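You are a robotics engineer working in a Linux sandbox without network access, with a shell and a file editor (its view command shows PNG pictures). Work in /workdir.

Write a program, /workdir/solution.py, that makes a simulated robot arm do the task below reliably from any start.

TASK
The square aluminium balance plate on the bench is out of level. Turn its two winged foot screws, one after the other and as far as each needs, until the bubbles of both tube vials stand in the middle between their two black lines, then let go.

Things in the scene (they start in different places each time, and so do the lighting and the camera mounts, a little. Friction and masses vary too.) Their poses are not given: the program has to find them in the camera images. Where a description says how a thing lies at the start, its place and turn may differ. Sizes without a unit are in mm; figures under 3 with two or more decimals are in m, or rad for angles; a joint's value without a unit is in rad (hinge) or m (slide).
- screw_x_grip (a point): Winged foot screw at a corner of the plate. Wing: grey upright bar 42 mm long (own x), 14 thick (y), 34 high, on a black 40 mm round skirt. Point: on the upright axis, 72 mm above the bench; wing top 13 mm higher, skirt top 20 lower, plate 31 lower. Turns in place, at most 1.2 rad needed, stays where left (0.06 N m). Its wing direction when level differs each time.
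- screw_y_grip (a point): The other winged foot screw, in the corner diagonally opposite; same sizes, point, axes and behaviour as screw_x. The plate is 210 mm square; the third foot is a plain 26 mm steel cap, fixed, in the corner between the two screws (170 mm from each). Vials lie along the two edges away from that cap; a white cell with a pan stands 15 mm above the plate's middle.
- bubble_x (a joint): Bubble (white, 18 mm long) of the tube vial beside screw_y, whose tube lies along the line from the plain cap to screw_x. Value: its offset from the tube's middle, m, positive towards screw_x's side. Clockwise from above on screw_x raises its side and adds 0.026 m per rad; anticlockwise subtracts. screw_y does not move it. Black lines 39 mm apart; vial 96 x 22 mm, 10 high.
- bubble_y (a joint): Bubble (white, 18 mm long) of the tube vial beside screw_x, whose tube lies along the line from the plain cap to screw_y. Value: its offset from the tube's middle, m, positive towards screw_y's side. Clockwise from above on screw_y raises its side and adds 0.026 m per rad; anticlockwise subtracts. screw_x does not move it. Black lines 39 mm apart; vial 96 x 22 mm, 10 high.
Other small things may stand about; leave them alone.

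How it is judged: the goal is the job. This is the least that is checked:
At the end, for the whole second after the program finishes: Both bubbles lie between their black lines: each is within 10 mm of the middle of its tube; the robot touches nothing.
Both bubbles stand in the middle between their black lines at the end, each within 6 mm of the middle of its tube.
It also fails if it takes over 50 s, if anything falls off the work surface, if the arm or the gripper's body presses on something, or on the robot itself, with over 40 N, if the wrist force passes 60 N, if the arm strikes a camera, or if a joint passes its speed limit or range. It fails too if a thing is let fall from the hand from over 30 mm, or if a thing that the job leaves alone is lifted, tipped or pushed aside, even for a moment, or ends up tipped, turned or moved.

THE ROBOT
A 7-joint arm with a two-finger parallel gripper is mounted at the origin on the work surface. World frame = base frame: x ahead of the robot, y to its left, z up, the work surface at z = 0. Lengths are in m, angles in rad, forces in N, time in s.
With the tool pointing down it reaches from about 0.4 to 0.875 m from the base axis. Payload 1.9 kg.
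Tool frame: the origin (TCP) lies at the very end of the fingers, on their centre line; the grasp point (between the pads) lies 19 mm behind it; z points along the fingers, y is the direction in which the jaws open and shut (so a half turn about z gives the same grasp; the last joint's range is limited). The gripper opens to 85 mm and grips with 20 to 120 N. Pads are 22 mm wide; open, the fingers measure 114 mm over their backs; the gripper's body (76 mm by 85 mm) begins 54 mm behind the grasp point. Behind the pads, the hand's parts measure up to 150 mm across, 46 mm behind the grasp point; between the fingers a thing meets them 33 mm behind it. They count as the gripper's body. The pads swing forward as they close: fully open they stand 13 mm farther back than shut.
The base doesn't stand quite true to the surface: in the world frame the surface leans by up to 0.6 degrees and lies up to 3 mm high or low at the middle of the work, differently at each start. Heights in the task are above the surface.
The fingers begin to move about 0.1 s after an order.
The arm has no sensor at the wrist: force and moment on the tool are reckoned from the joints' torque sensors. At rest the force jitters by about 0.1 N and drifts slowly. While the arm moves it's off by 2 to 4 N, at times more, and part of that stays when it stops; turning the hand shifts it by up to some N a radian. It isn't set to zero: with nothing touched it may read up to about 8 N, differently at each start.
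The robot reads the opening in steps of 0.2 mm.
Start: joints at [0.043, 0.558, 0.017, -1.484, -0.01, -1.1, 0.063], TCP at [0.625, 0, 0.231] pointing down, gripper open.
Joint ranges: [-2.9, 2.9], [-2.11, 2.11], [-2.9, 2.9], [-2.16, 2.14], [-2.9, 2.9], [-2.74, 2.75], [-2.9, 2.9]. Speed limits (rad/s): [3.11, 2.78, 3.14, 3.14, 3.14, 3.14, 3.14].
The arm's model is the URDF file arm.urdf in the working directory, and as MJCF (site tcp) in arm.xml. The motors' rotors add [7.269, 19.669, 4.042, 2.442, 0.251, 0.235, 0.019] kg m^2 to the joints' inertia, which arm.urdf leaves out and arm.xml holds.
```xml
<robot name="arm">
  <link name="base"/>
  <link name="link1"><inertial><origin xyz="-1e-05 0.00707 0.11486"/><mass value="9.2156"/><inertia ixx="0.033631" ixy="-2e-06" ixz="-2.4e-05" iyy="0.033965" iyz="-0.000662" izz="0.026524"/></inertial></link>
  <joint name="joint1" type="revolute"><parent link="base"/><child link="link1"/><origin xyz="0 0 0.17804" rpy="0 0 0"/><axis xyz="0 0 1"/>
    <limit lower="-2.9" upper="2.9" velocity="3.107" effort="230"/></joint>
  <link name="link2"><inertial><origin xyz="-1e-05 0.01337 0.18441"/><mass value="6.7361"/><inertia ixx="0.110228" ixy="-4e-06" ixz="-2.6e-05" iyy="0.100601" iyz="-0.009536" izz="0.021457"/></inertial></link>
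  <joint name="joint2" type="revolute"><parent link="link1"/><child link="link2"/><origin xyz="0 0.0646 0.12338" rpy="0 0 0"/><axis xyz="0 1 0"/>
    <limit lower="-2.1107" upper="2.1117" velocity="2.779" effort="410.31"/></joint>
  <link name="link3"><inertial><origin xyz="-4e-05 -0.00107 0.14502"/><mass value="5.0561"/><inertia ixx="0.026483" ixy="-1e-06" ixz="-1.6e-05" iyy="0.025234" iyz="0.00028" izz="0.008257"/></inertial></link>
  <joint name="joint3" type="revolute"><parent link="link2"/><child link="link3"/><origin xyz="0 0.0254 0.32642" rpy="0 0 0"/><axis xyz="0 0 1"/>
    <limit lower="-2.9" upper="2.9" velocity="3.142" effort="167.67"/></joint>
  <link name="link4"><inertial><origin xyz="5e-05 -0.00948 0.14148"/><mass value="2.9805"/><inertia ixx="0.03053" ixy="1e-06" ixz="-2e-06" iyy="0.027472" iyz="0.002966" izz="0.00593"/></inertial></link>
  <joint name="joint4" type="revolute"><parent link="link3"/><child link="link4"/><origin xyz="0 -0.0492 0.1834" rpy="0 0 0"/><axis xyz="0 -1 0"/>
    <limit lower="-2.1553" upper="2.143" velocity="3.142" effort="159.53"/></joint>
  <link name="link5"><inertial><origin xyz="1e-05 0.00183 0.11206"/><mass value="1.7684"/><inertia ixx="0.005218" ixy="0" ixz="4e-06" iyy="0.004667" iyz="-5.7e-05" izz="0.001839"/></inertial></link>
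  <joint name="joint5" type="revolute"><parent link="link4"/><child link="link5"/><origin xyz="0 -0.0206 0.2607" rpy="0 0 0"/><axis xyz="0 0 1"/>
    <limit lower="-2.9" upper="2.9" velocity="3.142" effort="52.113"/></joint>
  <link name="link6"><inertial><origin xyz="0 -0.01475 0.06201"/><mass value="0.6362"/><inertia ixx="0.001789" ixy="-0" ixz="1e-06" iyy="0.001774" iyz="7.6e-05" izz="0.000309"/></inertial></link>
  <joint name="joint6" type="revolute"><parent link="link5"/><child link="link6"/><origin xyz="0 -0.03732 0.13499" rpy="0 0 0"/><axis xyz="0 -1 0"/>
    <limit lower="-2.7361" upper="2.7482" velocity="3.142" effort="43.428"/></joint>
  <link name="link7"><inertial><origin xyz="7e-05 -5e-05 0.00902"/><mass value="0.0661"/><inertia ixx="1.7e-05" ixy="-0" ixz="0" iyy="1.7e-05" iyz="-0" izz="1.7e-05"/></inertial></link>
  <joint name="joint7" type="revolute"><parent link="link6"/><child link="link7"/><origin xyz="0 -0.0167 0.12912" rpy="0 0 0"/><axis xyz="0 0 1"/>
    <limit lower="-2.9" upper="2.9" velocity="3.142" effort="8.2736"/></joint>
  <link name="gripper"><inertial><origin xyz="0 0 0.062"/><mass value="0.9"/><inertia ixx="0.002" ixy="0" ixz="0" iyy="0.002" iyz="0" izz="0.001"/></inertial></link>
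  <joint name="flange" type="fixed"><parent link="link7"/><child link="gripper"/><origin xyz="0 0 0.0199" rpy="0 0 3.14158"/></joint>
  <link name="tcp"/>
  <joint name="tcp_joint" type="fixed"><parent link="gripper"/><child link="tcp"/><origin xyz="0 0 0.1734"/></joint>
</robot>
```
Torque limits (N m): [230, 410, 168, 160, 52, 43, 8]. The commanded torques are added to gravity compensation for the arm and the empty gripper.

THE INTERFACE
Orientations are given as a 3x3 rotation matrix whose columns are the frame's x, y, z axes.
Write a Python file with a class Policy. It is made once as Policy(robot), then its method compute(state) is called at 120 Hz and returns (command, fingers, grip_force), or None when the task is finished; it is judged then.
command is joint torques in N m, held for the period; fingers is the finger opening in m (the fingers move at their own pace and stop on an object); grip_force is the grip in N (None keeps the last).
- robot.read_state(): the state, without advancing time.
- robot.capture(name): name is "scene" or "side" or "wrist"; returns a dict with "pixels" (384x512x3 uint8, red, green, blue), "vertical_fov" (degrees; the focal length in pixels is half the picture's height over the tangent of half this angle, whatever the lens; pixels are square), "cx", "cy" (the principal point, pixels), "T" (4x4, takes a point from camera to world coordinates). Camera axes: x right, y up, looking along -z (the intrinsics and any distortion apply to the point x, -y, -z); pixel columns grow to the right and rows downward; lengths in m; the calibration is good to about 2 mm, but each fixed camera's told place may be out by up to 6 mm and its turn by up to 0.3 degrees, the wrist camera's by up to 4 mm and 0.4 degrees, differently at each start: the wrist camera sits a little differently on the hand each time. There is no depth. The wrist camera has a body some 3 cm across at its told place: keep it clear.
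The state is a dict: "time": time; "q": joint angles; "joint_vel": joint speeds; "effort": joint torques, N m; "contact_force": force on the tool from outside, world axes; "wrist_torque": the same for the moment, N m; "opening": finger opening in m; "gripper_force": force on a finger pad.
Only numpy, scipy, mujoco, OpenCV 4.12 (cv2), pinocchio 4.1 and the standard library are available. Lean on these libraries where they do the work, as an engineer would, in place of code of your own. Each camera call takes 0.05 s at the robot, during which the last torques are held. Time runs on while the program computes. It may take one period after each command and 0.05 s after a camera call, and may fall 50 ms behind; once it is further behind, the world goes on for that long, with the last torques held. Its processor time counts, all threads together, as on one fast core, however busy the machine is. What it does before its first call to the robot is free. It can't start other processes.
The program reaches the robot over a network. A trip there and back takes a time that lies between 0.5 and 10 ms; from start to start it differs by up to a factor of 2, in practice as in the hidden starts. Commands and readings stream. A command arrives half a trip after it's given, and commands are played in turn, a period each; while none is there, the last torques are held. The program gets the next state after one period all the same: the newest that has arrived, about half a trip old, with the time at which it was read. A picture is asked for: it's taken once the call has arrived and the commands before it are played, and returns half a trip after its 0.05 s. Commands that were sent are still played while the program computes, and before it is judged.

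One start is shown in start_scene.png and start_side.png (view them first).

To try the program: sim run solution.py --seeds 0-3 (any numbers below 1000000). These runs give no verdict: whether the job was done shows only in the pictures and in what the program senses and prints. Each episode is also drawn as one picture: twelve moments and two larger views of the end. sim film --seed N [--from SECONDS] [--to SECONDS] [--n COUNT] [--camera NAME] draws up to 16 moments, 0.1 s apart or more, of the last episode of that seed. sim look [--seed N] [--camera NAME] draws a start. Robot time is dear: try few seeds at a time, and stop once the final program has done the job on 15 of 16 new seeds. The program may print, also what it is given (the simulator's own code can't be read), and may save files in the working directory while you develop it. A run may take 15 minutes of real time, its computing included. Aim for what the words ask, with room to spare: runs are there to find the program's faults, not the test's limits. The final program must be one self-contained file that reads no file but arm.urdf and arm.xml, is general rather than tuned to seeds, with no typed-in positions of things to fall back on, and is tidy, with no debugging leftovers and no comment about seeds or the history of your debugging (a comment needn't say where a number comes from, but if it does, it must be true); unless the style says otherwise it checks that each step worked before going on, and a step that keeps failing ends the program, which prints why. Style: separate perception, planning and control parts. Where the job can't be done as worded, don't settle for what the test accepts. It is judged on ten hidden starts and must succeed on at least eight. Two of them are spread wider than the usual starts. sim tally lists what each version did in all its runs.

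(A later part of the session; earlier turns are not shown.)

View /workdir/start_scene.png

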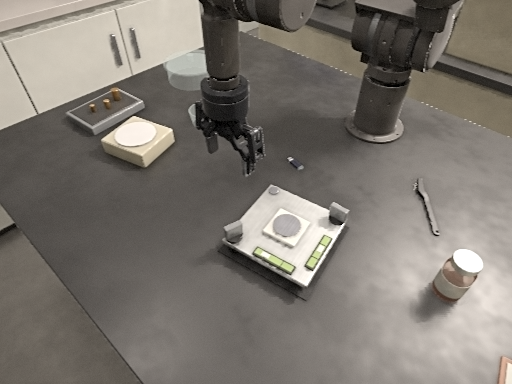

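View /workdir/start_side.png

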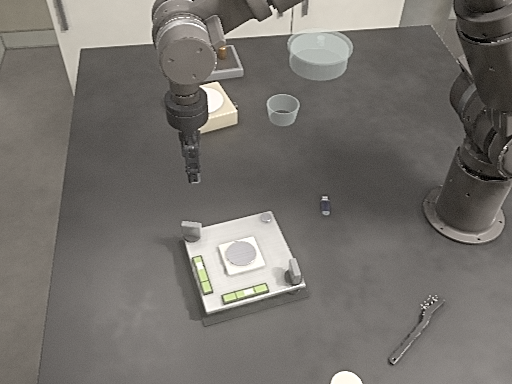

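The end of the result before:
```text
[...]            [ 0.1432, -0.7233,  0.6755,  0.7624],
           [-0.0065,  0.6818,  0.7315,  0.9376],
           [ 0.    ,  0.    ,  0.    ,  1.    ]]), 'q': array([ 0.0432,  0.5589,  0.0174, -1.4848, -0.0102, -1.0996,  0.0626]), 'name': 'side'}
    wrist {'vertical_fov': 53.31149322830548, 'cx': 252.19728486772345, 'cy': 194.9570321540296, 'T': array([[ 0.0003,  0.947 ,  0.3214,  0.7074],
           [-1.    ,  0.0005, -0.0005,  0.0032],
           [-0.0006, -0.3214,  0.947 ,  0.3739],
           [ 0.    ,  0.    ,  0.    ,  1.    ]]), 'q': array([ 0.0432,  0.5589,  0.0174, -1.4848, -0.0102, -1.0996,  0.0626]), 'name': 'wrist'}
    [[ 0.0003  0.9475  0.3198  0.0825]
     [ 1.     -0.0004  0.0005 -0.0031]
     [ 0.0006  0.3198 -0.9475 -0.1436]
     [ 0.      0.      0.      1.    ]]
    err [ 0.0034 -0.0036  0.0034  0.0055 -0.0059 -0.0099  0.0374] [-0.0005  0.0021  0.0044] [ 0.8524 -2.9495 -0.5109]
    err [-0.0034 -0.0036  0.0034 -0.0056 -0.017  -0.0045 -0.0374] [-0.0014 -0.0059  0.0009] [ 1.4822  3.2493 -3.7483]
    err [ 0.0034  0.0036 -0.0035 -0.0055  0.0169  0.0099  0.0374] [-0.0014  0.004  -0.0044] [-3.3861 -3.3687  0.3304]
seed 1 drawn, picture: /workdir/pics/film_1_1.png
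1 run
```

```bash
cd /workdir; python -c "import matplotlib" ; cat > an.py <<'E'
import pickle,numpy as np,cv2
P,L=pickle.load(open('d/ex.pkl','rb'))
cv2.imwrite('m.png',np.vstack([np.hstack([p['pixels'][...,::-1] for p in P[:3]]),np.hstack([p['pixels'][...,::-1] for p in P[3:]])]))
def plot(t,ys,w=800,h=180):
    im=np.full((h,w,3),255,np.uint8); lo=min(y.min() for y in ys); hi=max(y.max() for y in ys)
    for y,c in zip(ys,[(255,0,0),(0,0,255),(0,150,0)]):
        cv2.polylines(im,[np.c_[(t-t[0])/(t[-1]-t[0])*w,(hi-y)/(hi-lo+1e-9)*(h-1)].astype(np.int32)],0,c)
    cv2.putText(im,f'{lo:.3f} {hi:.3f}',(5,15),0,.5,(0,0,0)); return im
t=L[:,0]
cv2.imwrite('p.png',np.vstack([np.hstack([plot(t,[L[:,1+j]-L[:,8+j]],600),plot(t,[L[:,15+j],L[:,-7+j]],600),plot(t,[L[:,22+j]],600)]) for j in range(7)]))
print(np.unique(np.diff(t).round(4),return_counts=True))
E
python an.py
```

View /workdir/m.png

View /workdir/p.png

```text
(array([0.0083, 0.0084, 0.0584, 0.0667, 0.1667]), array([483, 240,   1,   1,   1]))
Traceback (most recent call last):
  File "<string>", line 1, in <module>
    import matplotlib
ModuleNotFoundError: No module named 'matplotlib'
```

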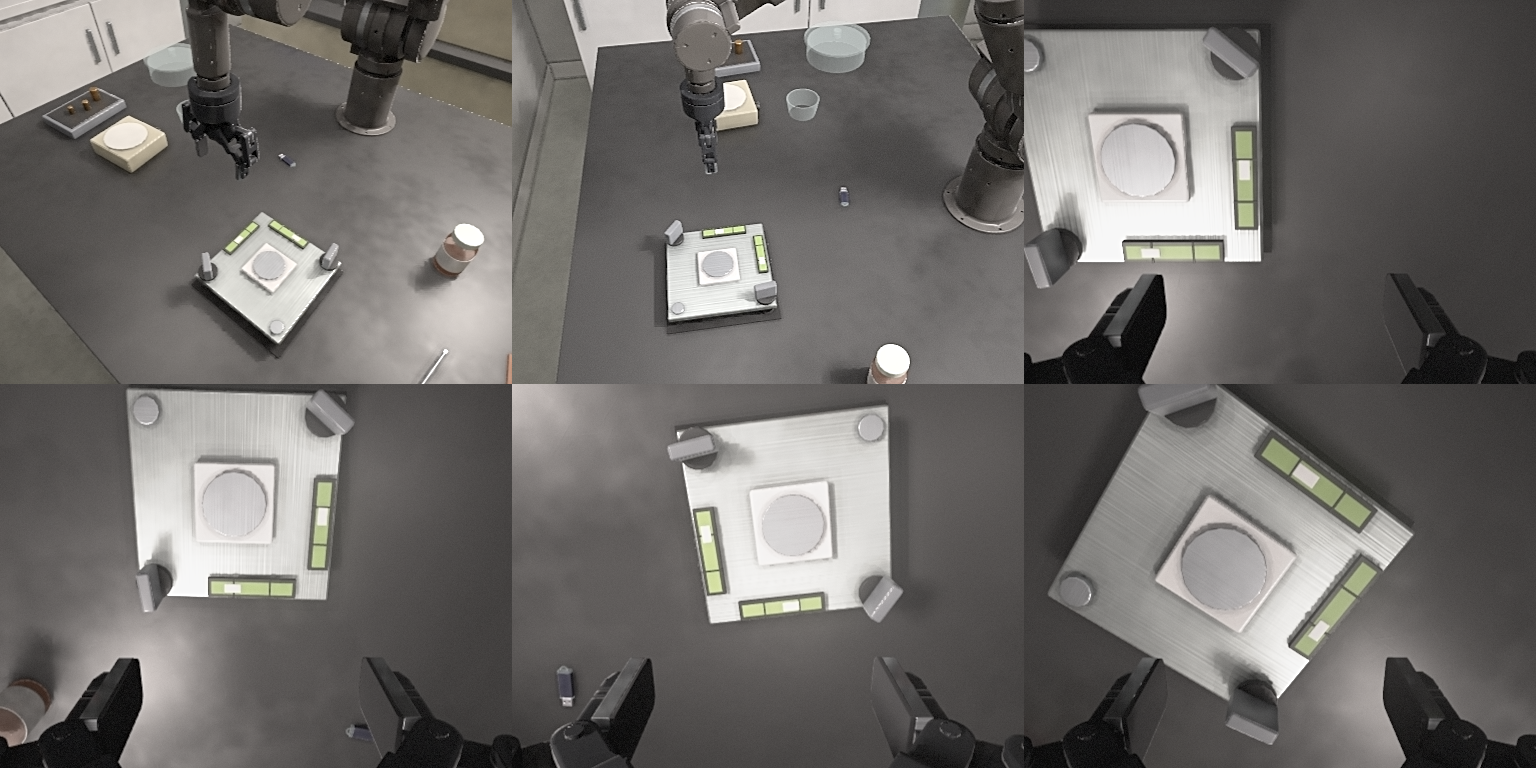

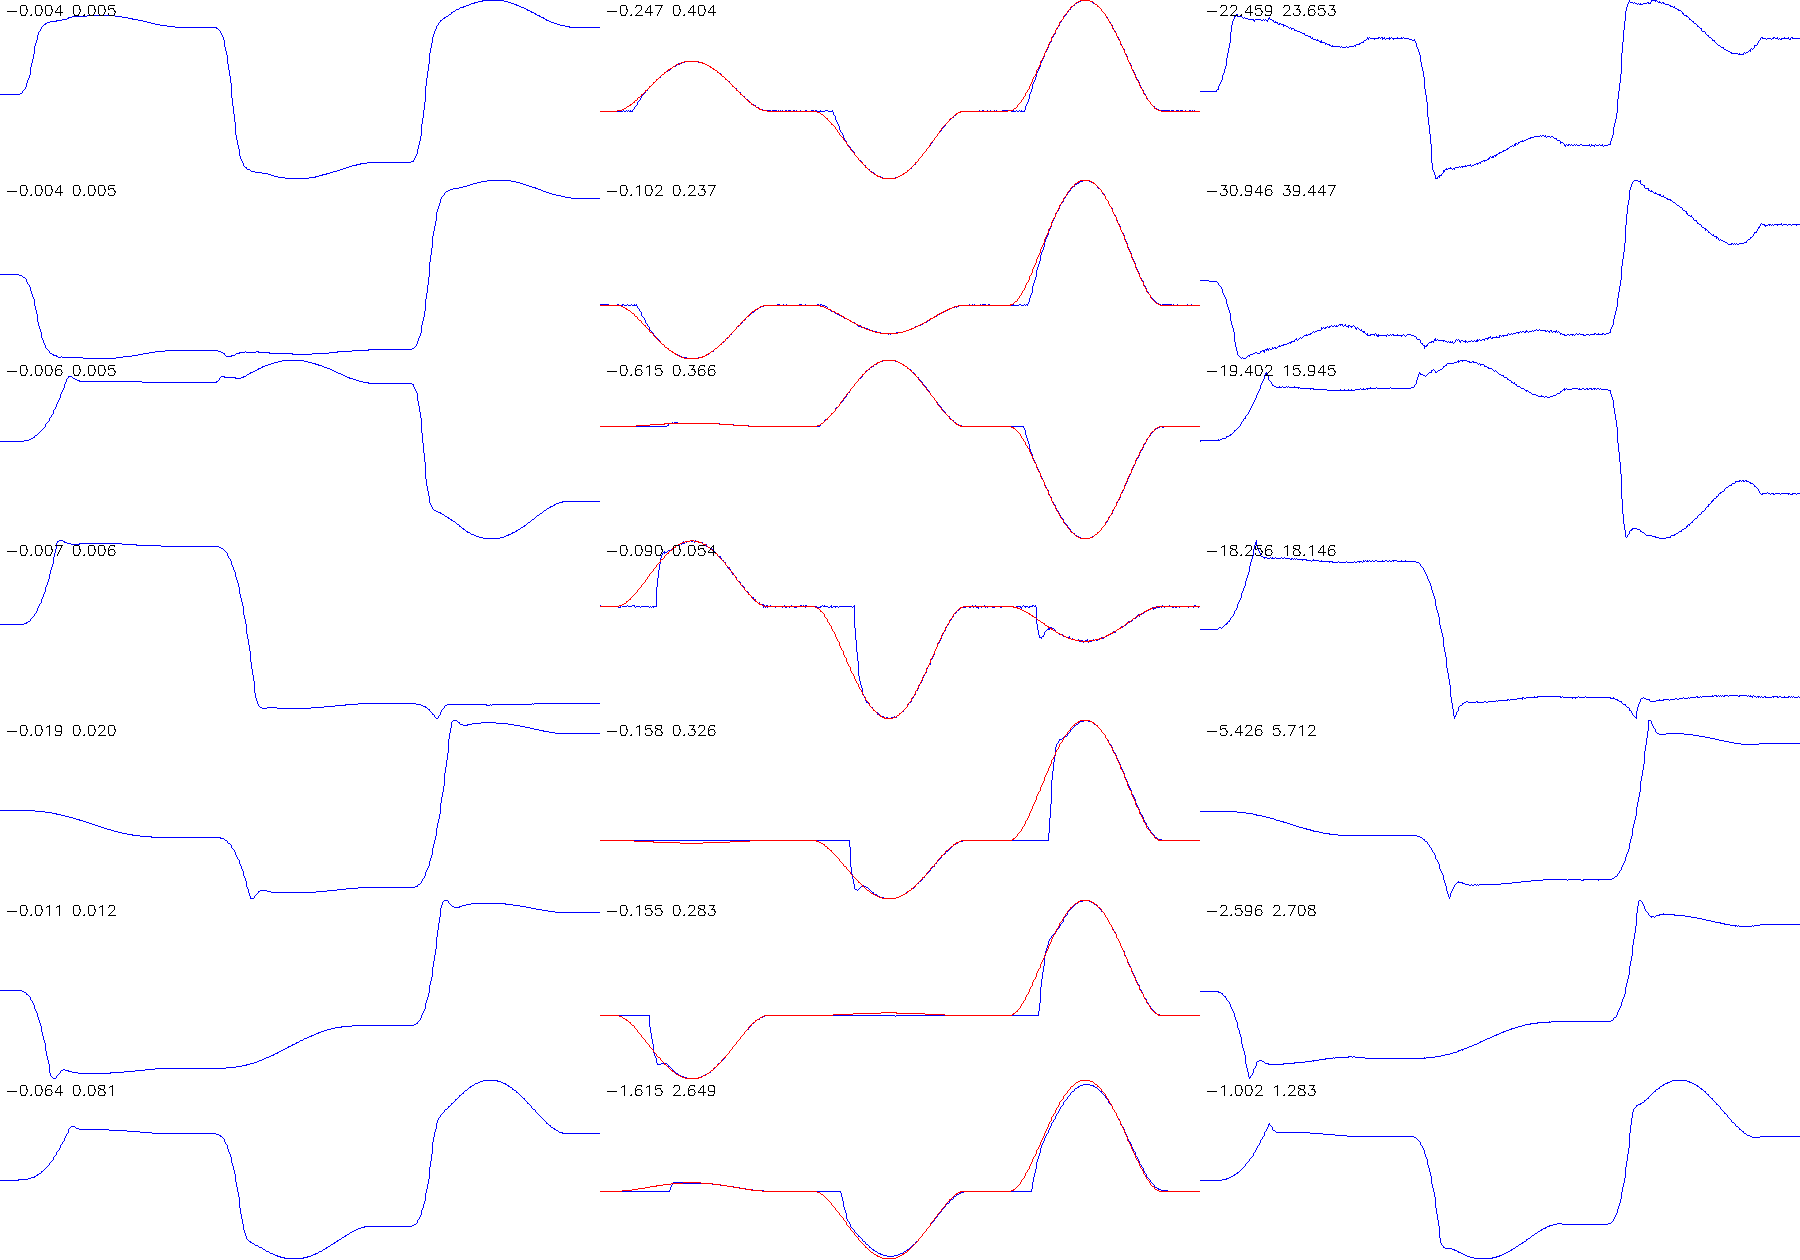

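```bash
cd /workdir; cat > an2.py <<'E'
import pickle,numpy as np,cv2
P,L=pickle.load(open('d/ex.pkl','rb'))
def proj(c,X):
    T=c['T']; p=(X-T[:3,3])@T[:3,:3]; f=192/np.tan(np.radians(c['vertical_fov'])/2)
    return np.stack([c['cx']+f*p[...,0]/-p[...,2],c['cy']-f*p[...,1]/-p[...,2]],-1)
g=np.arange(-300,300)*.0005
X=np.stack(np.broadcast_arrays(.6+g[None,:],.13-g[:,None],.051),-1)
o=[cv2.remap(c['pixels'][...,::-1],proj(c,X).astype('f4'),None,cv2.INTER_CUBIC) for c in P]
cv2.imwrite('m.png',np.vstack([np.hstack(o[:3]),np.hstack(o[3:])]))
cv2.imwrite('p.png',cv2.resize(P[5]['pixels'][...,::-1],None,fx=3,fy=3,interpolation=cv2.INTER_CUBIC))
v=L[:,15:22];t=L[:,22:29]
for j in range(7):
    k=abs(v[:,j])>.03; a=np.gradient(L[:,-7+j])*120
    print(j,np.linalg.lstsq(np.c_[np.sign(v[k,j]),v[k,j],a[k]],t[k,j],rcond=None)[0])
E
python an2.py
```

View /workdir/m.png

View /workdir/p.png

```text
0 [14.40321104 12.37068294  8.61987929]
1 [22.31771143 20.61106786 24.38192925]
2 [10.57358335 10.67244055  4.0385764 ]
3 [14.14846262  6.14509139  4.04966433]
4 [4.37943385 1.35791474 0.47789447]
5 [2.06730886 0.50594538 0.33358753]
6 [0.57510896 0.27489615 0.02433108]
```

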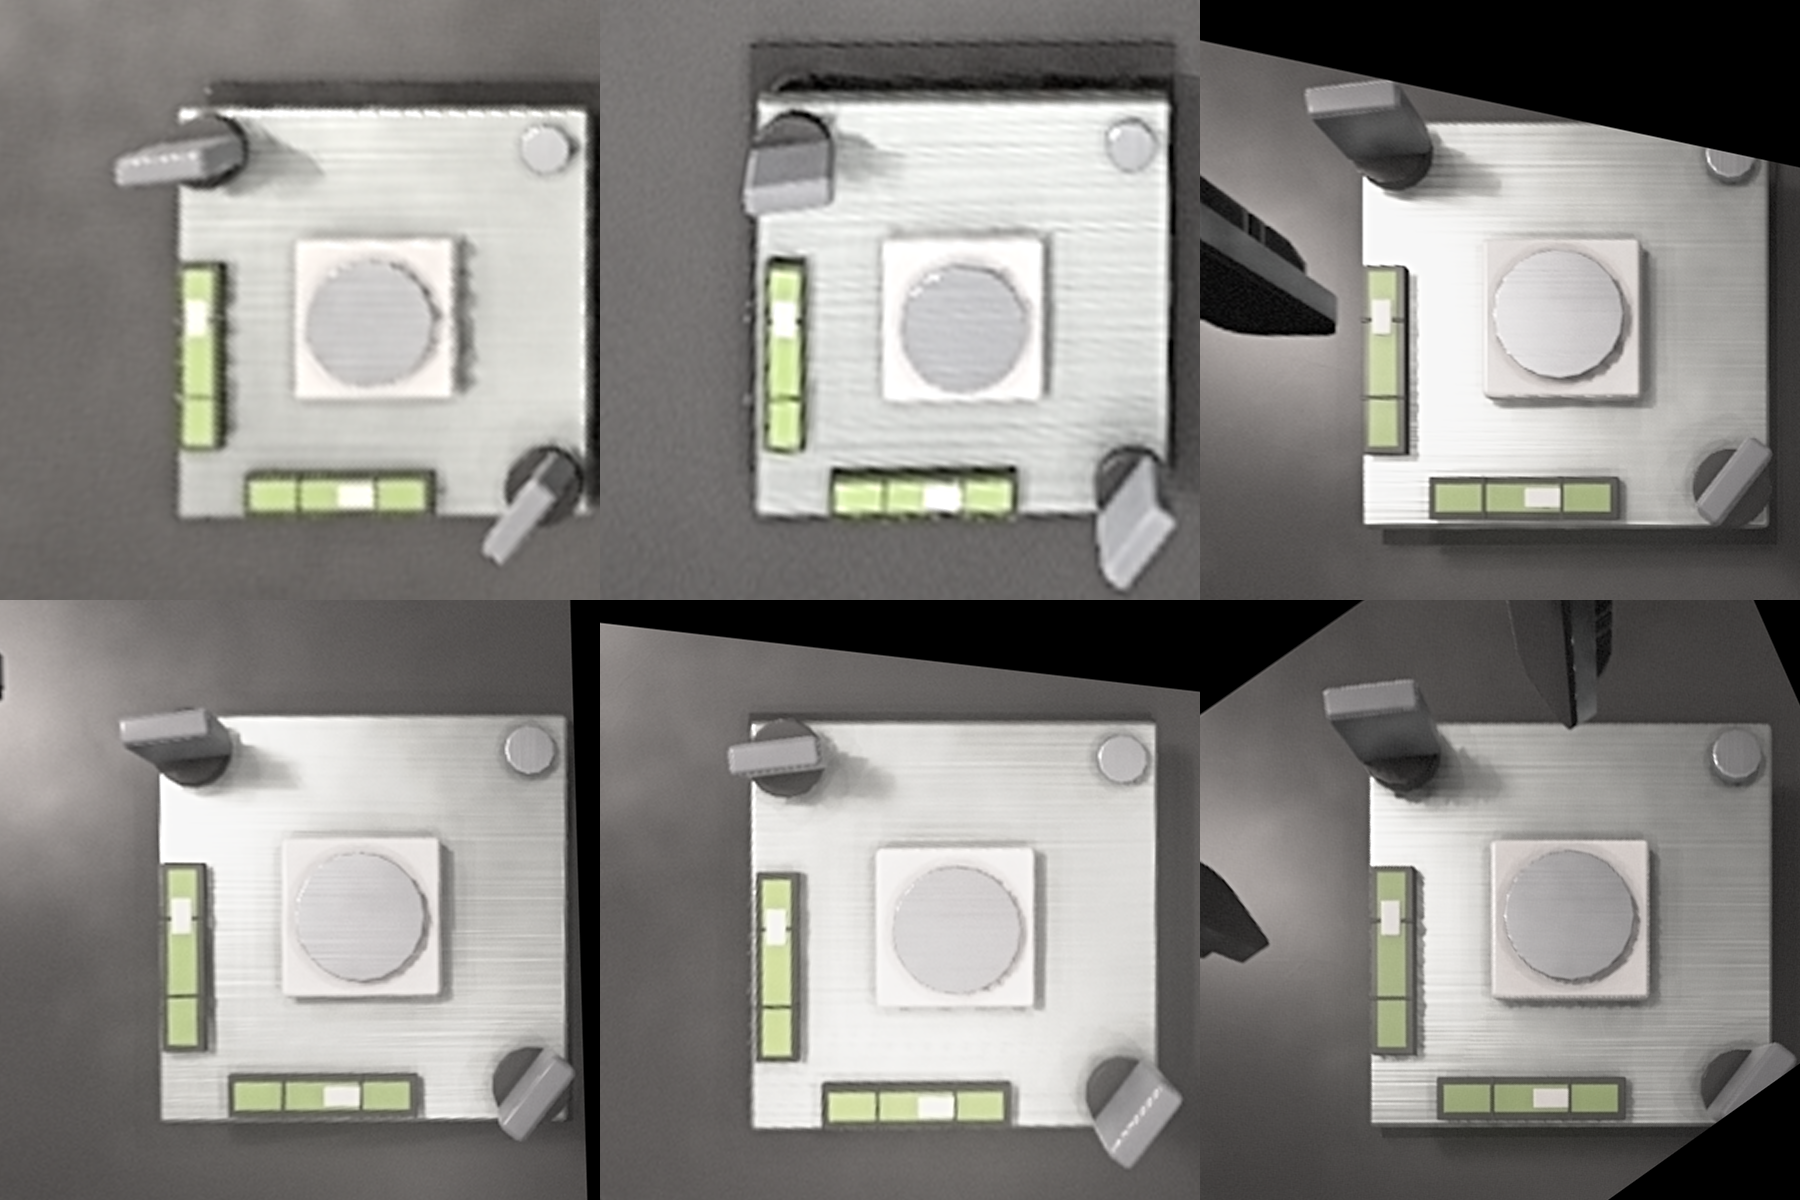

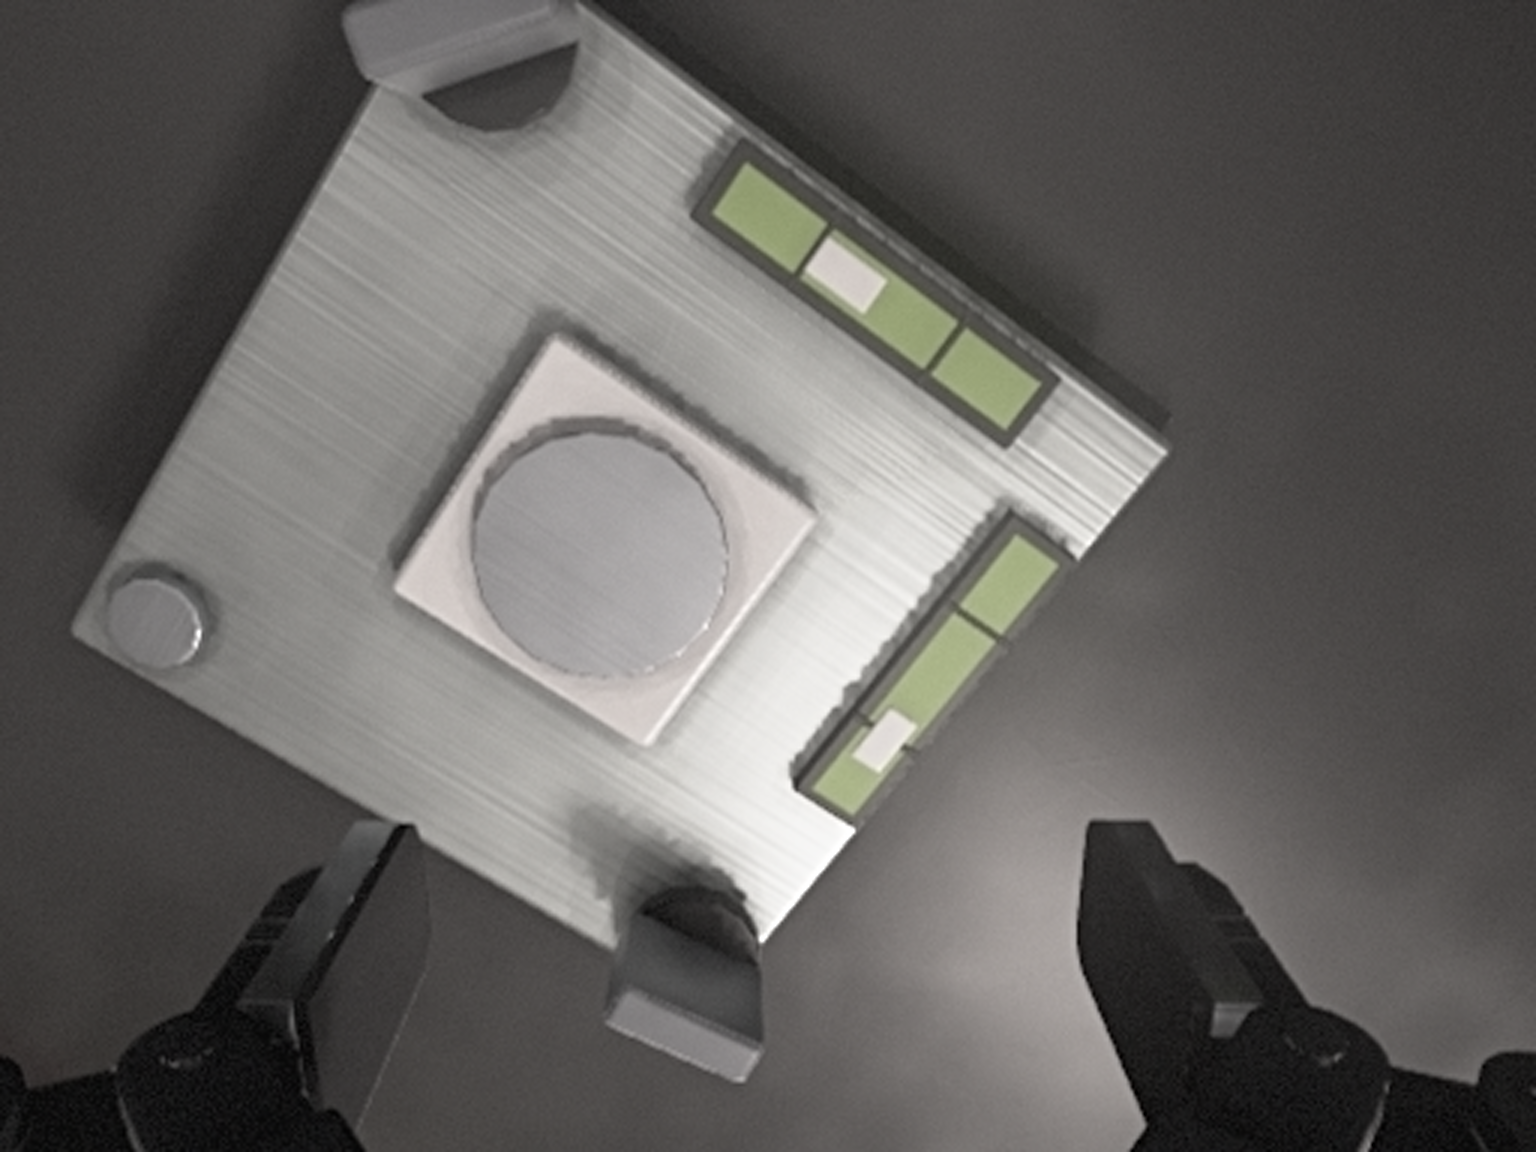

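```bash
cd /workdir; cat > an3.py <<'E'
import pickle,numpy as np,cv2
from scipy.optimize import least_squares
from scipy.ndimage import map_coordinates as mc
from scipy.spatial.transform import Rotation as Rot
np.set_printoptions(precision=4,suppress=True,linewidth=160)
P,L=pickle.load(open('d/ex.pkl','rb')); P=P[2:]
def proj(c,X,x):
    T=c['T']; X=Rot.from_rotvec([x[4],x[5],0]).apply(Rot.from_rotvec([0,0,x[3]]).apply(X))+x[:3]
    p=((X-T[:3,3])@T[:3,:3]-x[6:9])@Rot.from_rotvec(x[9:12]).as_matrix(); f=192/np.tan(np.radians(c['vertical_fov'])/2)*(1+x[18])
    u=p[:,:2]/-p[:,2:]; u=u*(1+x[17]*(u**2).sum(1,keepdims=True))
    return np.c_[c['cx']+f*u[:,0],c['cy']-f*u[:,1]]
def model(x):
    d,hl,hw,z,o=x[12:17]; A=[]
    for u in np.linspace(-.04,.04,17):
        for s in(1,-1): A.append([u+o,d+s*hw,z,0,s,0])
    for v in np.linspace(-.004,.004,5):
        for s in(1,-1): A.append([s*hl+o,d+v,z,s,0,0])
    for u in np.linspace(-.095,.05,25): A.append([u,-.105,0,0,-1,0])
    for u in np.linspace(.065,.098,6): A.append([u,.105,0,0,1,0])
    A=np.array(A); return np.vstack([A,A[:,[1,0,2,4,3,5]]])
x=np.r_[.632,.122,.041,np.pi,np.zeros(8),.088,.044,.0075,.01,0,0,0]
x[3]=np.pi
sig=np.r_[1,1,.003,1,.006,.006,[.003]*3,[.005]*3,1,1,1,.001,1,.1,.003]; x0=x.copy()
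for rng,ch in[(.012,0),(.005,0),(.003,1),(.002,1),(.002,1)]:
    obs=[];A=model(x)
    for c in P:
        im=c['pixels'].astype('f4'); I=im[...,1] if ch else im[...,1]-im[...,2]
        s=np.linspace(-rng,rng,41); X=A[:,None,:3]+s[None,:,None]*A[:,None,3:]
        uv=proj(c,X.reshape(-1,3),x).reshape(len(A),-1,2); v=mc(cv2.GaussianBlur(I,(0,0),.7),[uv[...,1],uv[...,0]],order=3,cval=np.nan)
        g=-np.gradient(v,axis=1)/(s[1]-s[0])/1000; ok=np.isfinite(g).all(1); k=np.nan_to_num(g).argmax(1); i=np.arange(len(A))
        ok&=(g[i,k]>8)&(k>0)&(k<40)
        if not ch: ok&=A[:,2]>0
        t=proj(c,A[:,:3]+.001*np.cross([0,0,1],A[:,3:]),x)-proj(c,A[:,:3],x); n=np.c_[-t[:,1],t[:,0]]; n/=np.linalg.norm(n,axis=1)[:,None]
        obs.append((ok,uv[i,k],n))
    def res(x):
        A=model(x); return np.concatenate([((proj(c,A[:,:3],x)-u)*n).sum(1)[ok]/.3 for c,(ok,u,n) in zip(P,obs)]+[(x-x0)/sig])
    r=least_squares(res,x,loss='soft_l1',x_scale=np.minimum(sig,.01)); x=r.x; print(x,np.median(abs(r.fun))*.3,len(r.fun))
g=np.arange(-300,300)*.0004
o=[]
for z in (.01,.044):
    X=np.stack(np.broadcast_arrays(g[None,:],-g[:,None],z),-1).reshape(-1,3)
    r=[cv2.remap(c['pixels'][...,::-1].copy(),proj(c,X,x).reshape(600,600,2).astype('f4'),None,cv2.INTER_CUBIC) for c in P[1:]]
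    for im in r:
        for a in (87.5,512.5): cv2.circle(im,(int(a),int(a)),2,(0,0,255))
    o.append(np.hstack(r))
cv2.imwrite('m.png',np.vstack(o))
E
python an3.py; for s in 7 8 9 10 11 12 13 14 15 16 17 18; do sim look --seed $s --camera side >/dev/null; done; python -c "
import cv2,numpy as np
ims=[cv2.imread(f'pics/look_{i}.png') for i in range(8,20)]
cv2.imwrite('p.png',np.vstack([np.hstack(ims[i:i+4]) for i in (0,4,8)]))"
```

View /workdir/m.png

View /workdir/p.png

```text
[ 0.6114  0.0954  0.0407  3.1436  0.0056  0.012   0.0045  0.0005  0.0008  0.0031 -0.      0.0015  0.068   0.044   0.0071  0.01   -0.1727  0.0011  0.0004] 0.1765501738018127 132
[ 0.632   0.122   0.041   3.1416  0.      0.      0.      0.      0.      0.      0.      0.      0.088   0.044   0.0075  0.01   -0.      0.      0.    ] 0.0 19
[ 0.6331  0.1206  0.0373  3.1288 -0.0113 -0.0119  0.008  -0.0069  0.0013  0.0237  0.0167 -0.0096  0.0914  0.1592  0.0072  0.0084 -0.1174  0.0271 -0.0004] 0.27782209517431333 281
[ 0.6329  0.1196  0.0392  3.1297 -0.0063 -0.0056  0.0067 -0.0051  0.001   0.0187  0.011  -0.009   0.09   -0.1265  0.0075  0.0095  0.1667  0.0357 -0.0116] 0.2087258757436698 217
[ 0.6326  0.1181  0.0381  3.1389 -0.0017 -0.0011  0.0068  0.0004  0.0011  0.0062  0.007  -0.0006  0.5161  0.0415  0.0075  0.0086 -0.0025  0.0305 -0.0085] 0.15281116311388768 229
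```

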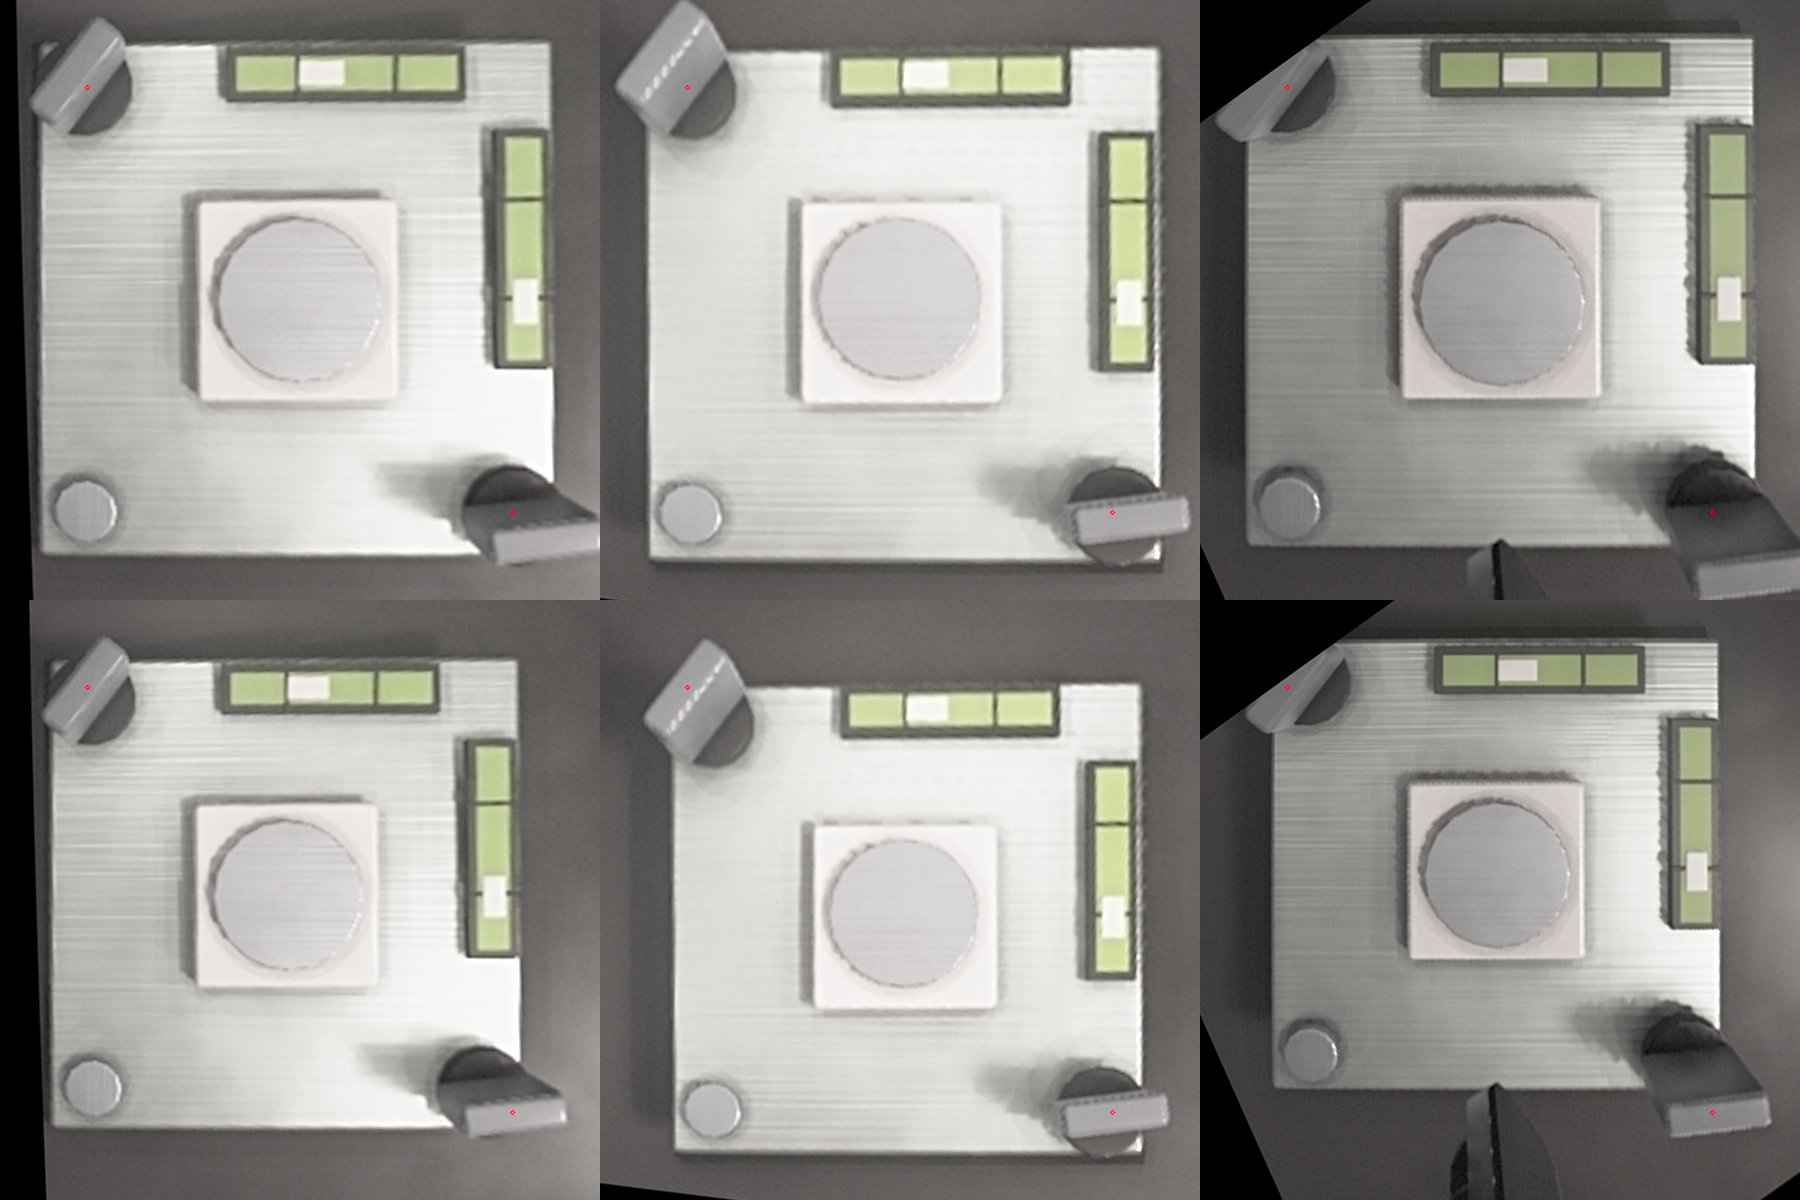

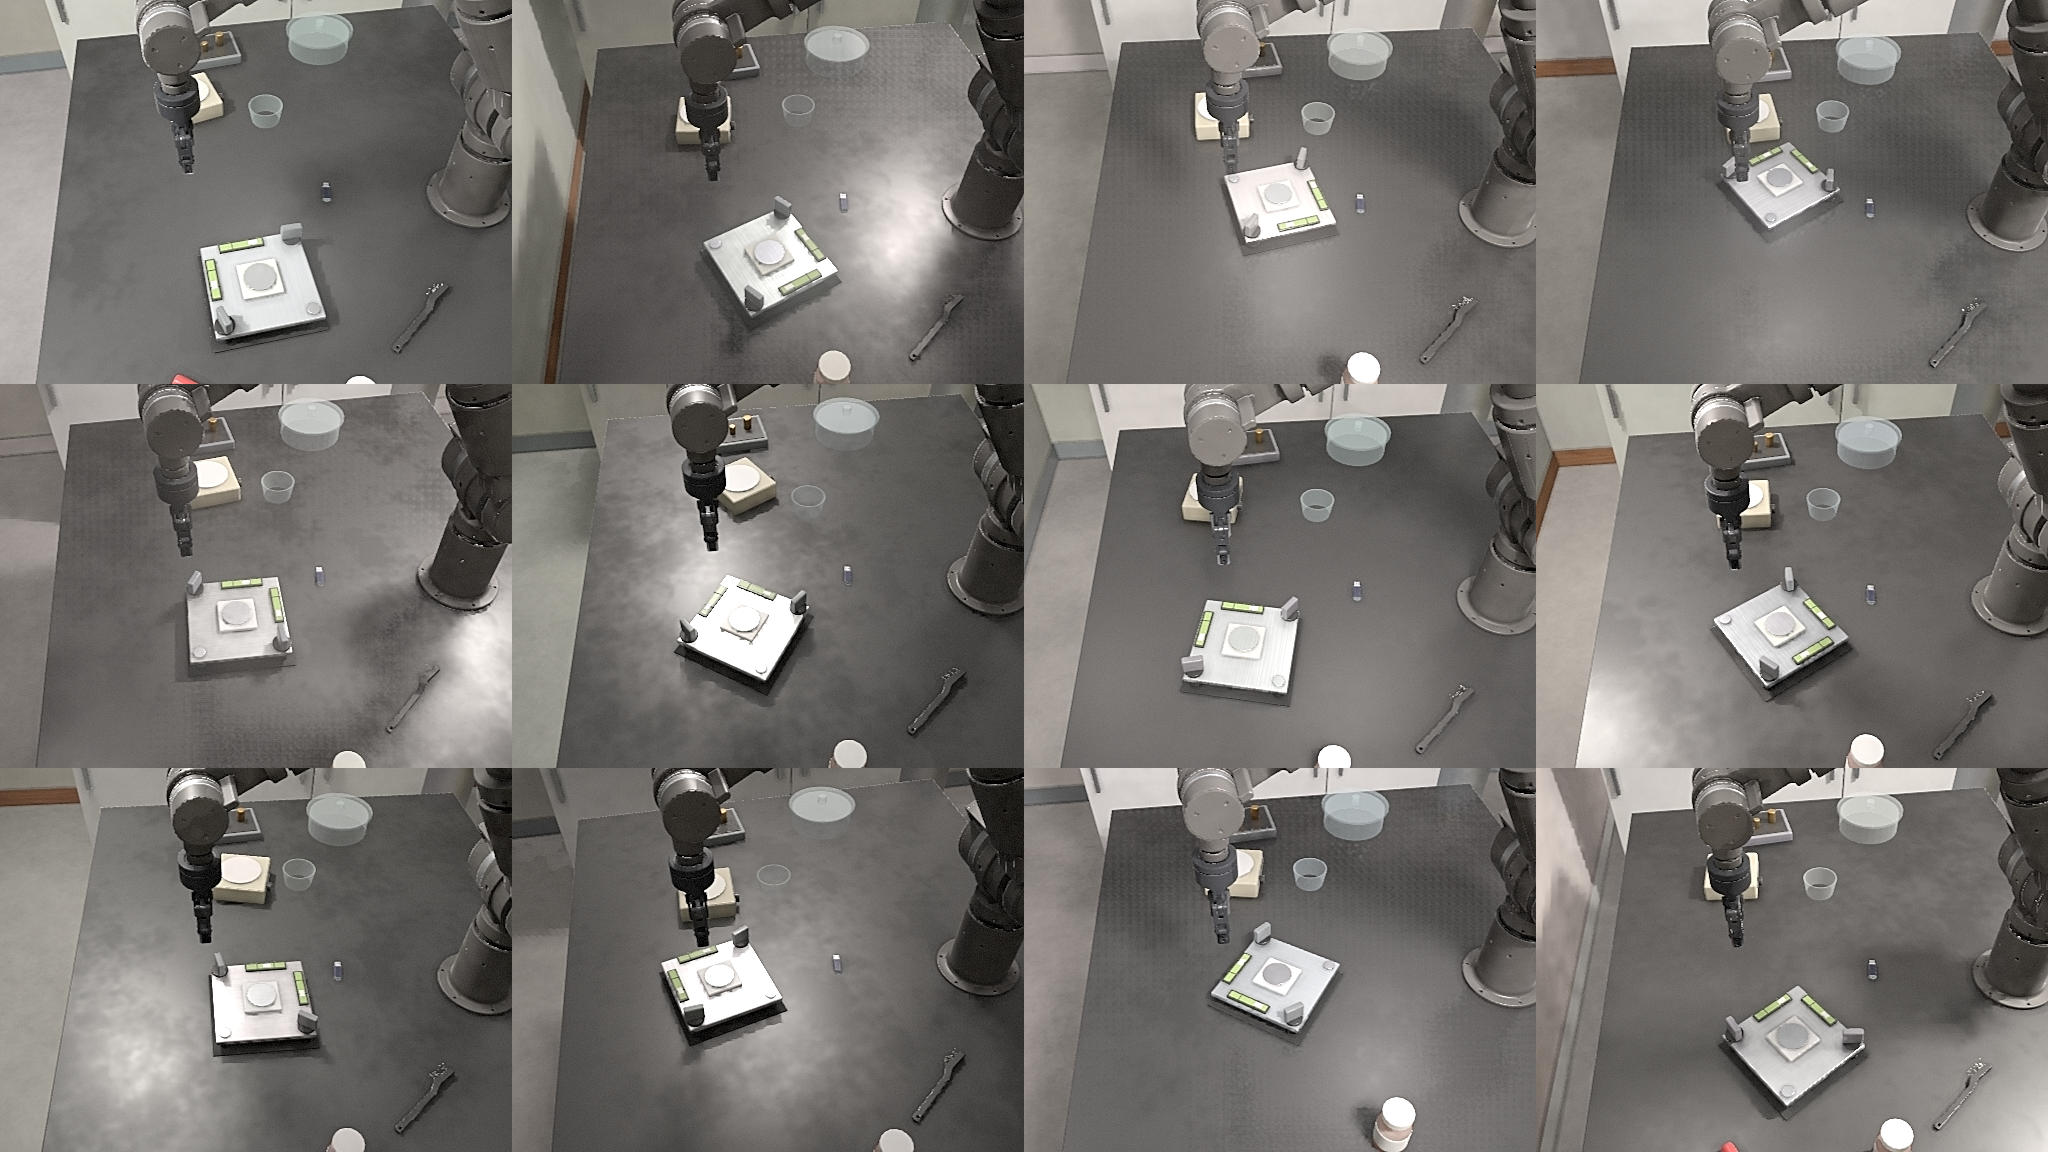

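```bash
cd /workdir; sed -i 's/.088,.044,.0075,.01,0,0,0\]/.09,.044,.0075,.01,0.018,0,0]/; s/(.012,0),(.005,0),(.003,1)/(.012,0),(.005,0),(.004,1),(.003,1)/' an3.py; python an3.py
```

View /workdir/m.png

```text
[ 0.7791  0.2638  0.0389  3.1406  0.0077  0.0047  0.0037  0.0009  0.0018  0.0028 -0.0016 -0.0022  0.2366  0.044   0.0072  0.0098  0.1667 -0.0061  0.0056] 0.11358451427525657 239
[ 0.3069 -0.2076  0.0402  3.1409 -0.0008  0.0141  0.0035  0.0011  0.001   0.0038 -0.002  -0.0026 -0.2351  0.0442  0.0072  0.0099 -0.3051 -0.0014  0.0075] 0.1326834694958935 276
[ 0.3062 -0.2102  0.0411  3.1441 -0.0012  0.0147  0.0034  0.0014 -0.      0.0023 -0.0023  0.0013 -0.2368  0.0441  0.007   0.01   -0.3068 -0.0122  0.0027] 0.10779800845943739 372
[ 0.3042 -0.2103  0.041   3.1411 -0.0003  0.0129  0.0037  0.0011  0.0002  0.0026 -0.0013 -0.0019 -0.2378  0.0441  0.007   0.01   -0.3078 -0.0128  0.0026] 0.1079318366165979 354
[ 0.3035 -0.2102  0.041   3.1398  0.0006  0.0132  0.0038  0.0011  0.0003  0.0023 -0.0011 -0.0033 -0.2381  0.044   0.007   0.01   -0.3081 -0.0133  0.0027] 0.0982167156042041 368
[ 0.3038 -0.2099  0.0409  3.1398  0.0005  0.013   0.0039  0.0011  0.0003  0.0025 -0.0009 -0.0033 -0.2378  0.0441  0.007   0.01   -0.3078 -0.0125  0.0029] 0.09758364422539921 367
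```

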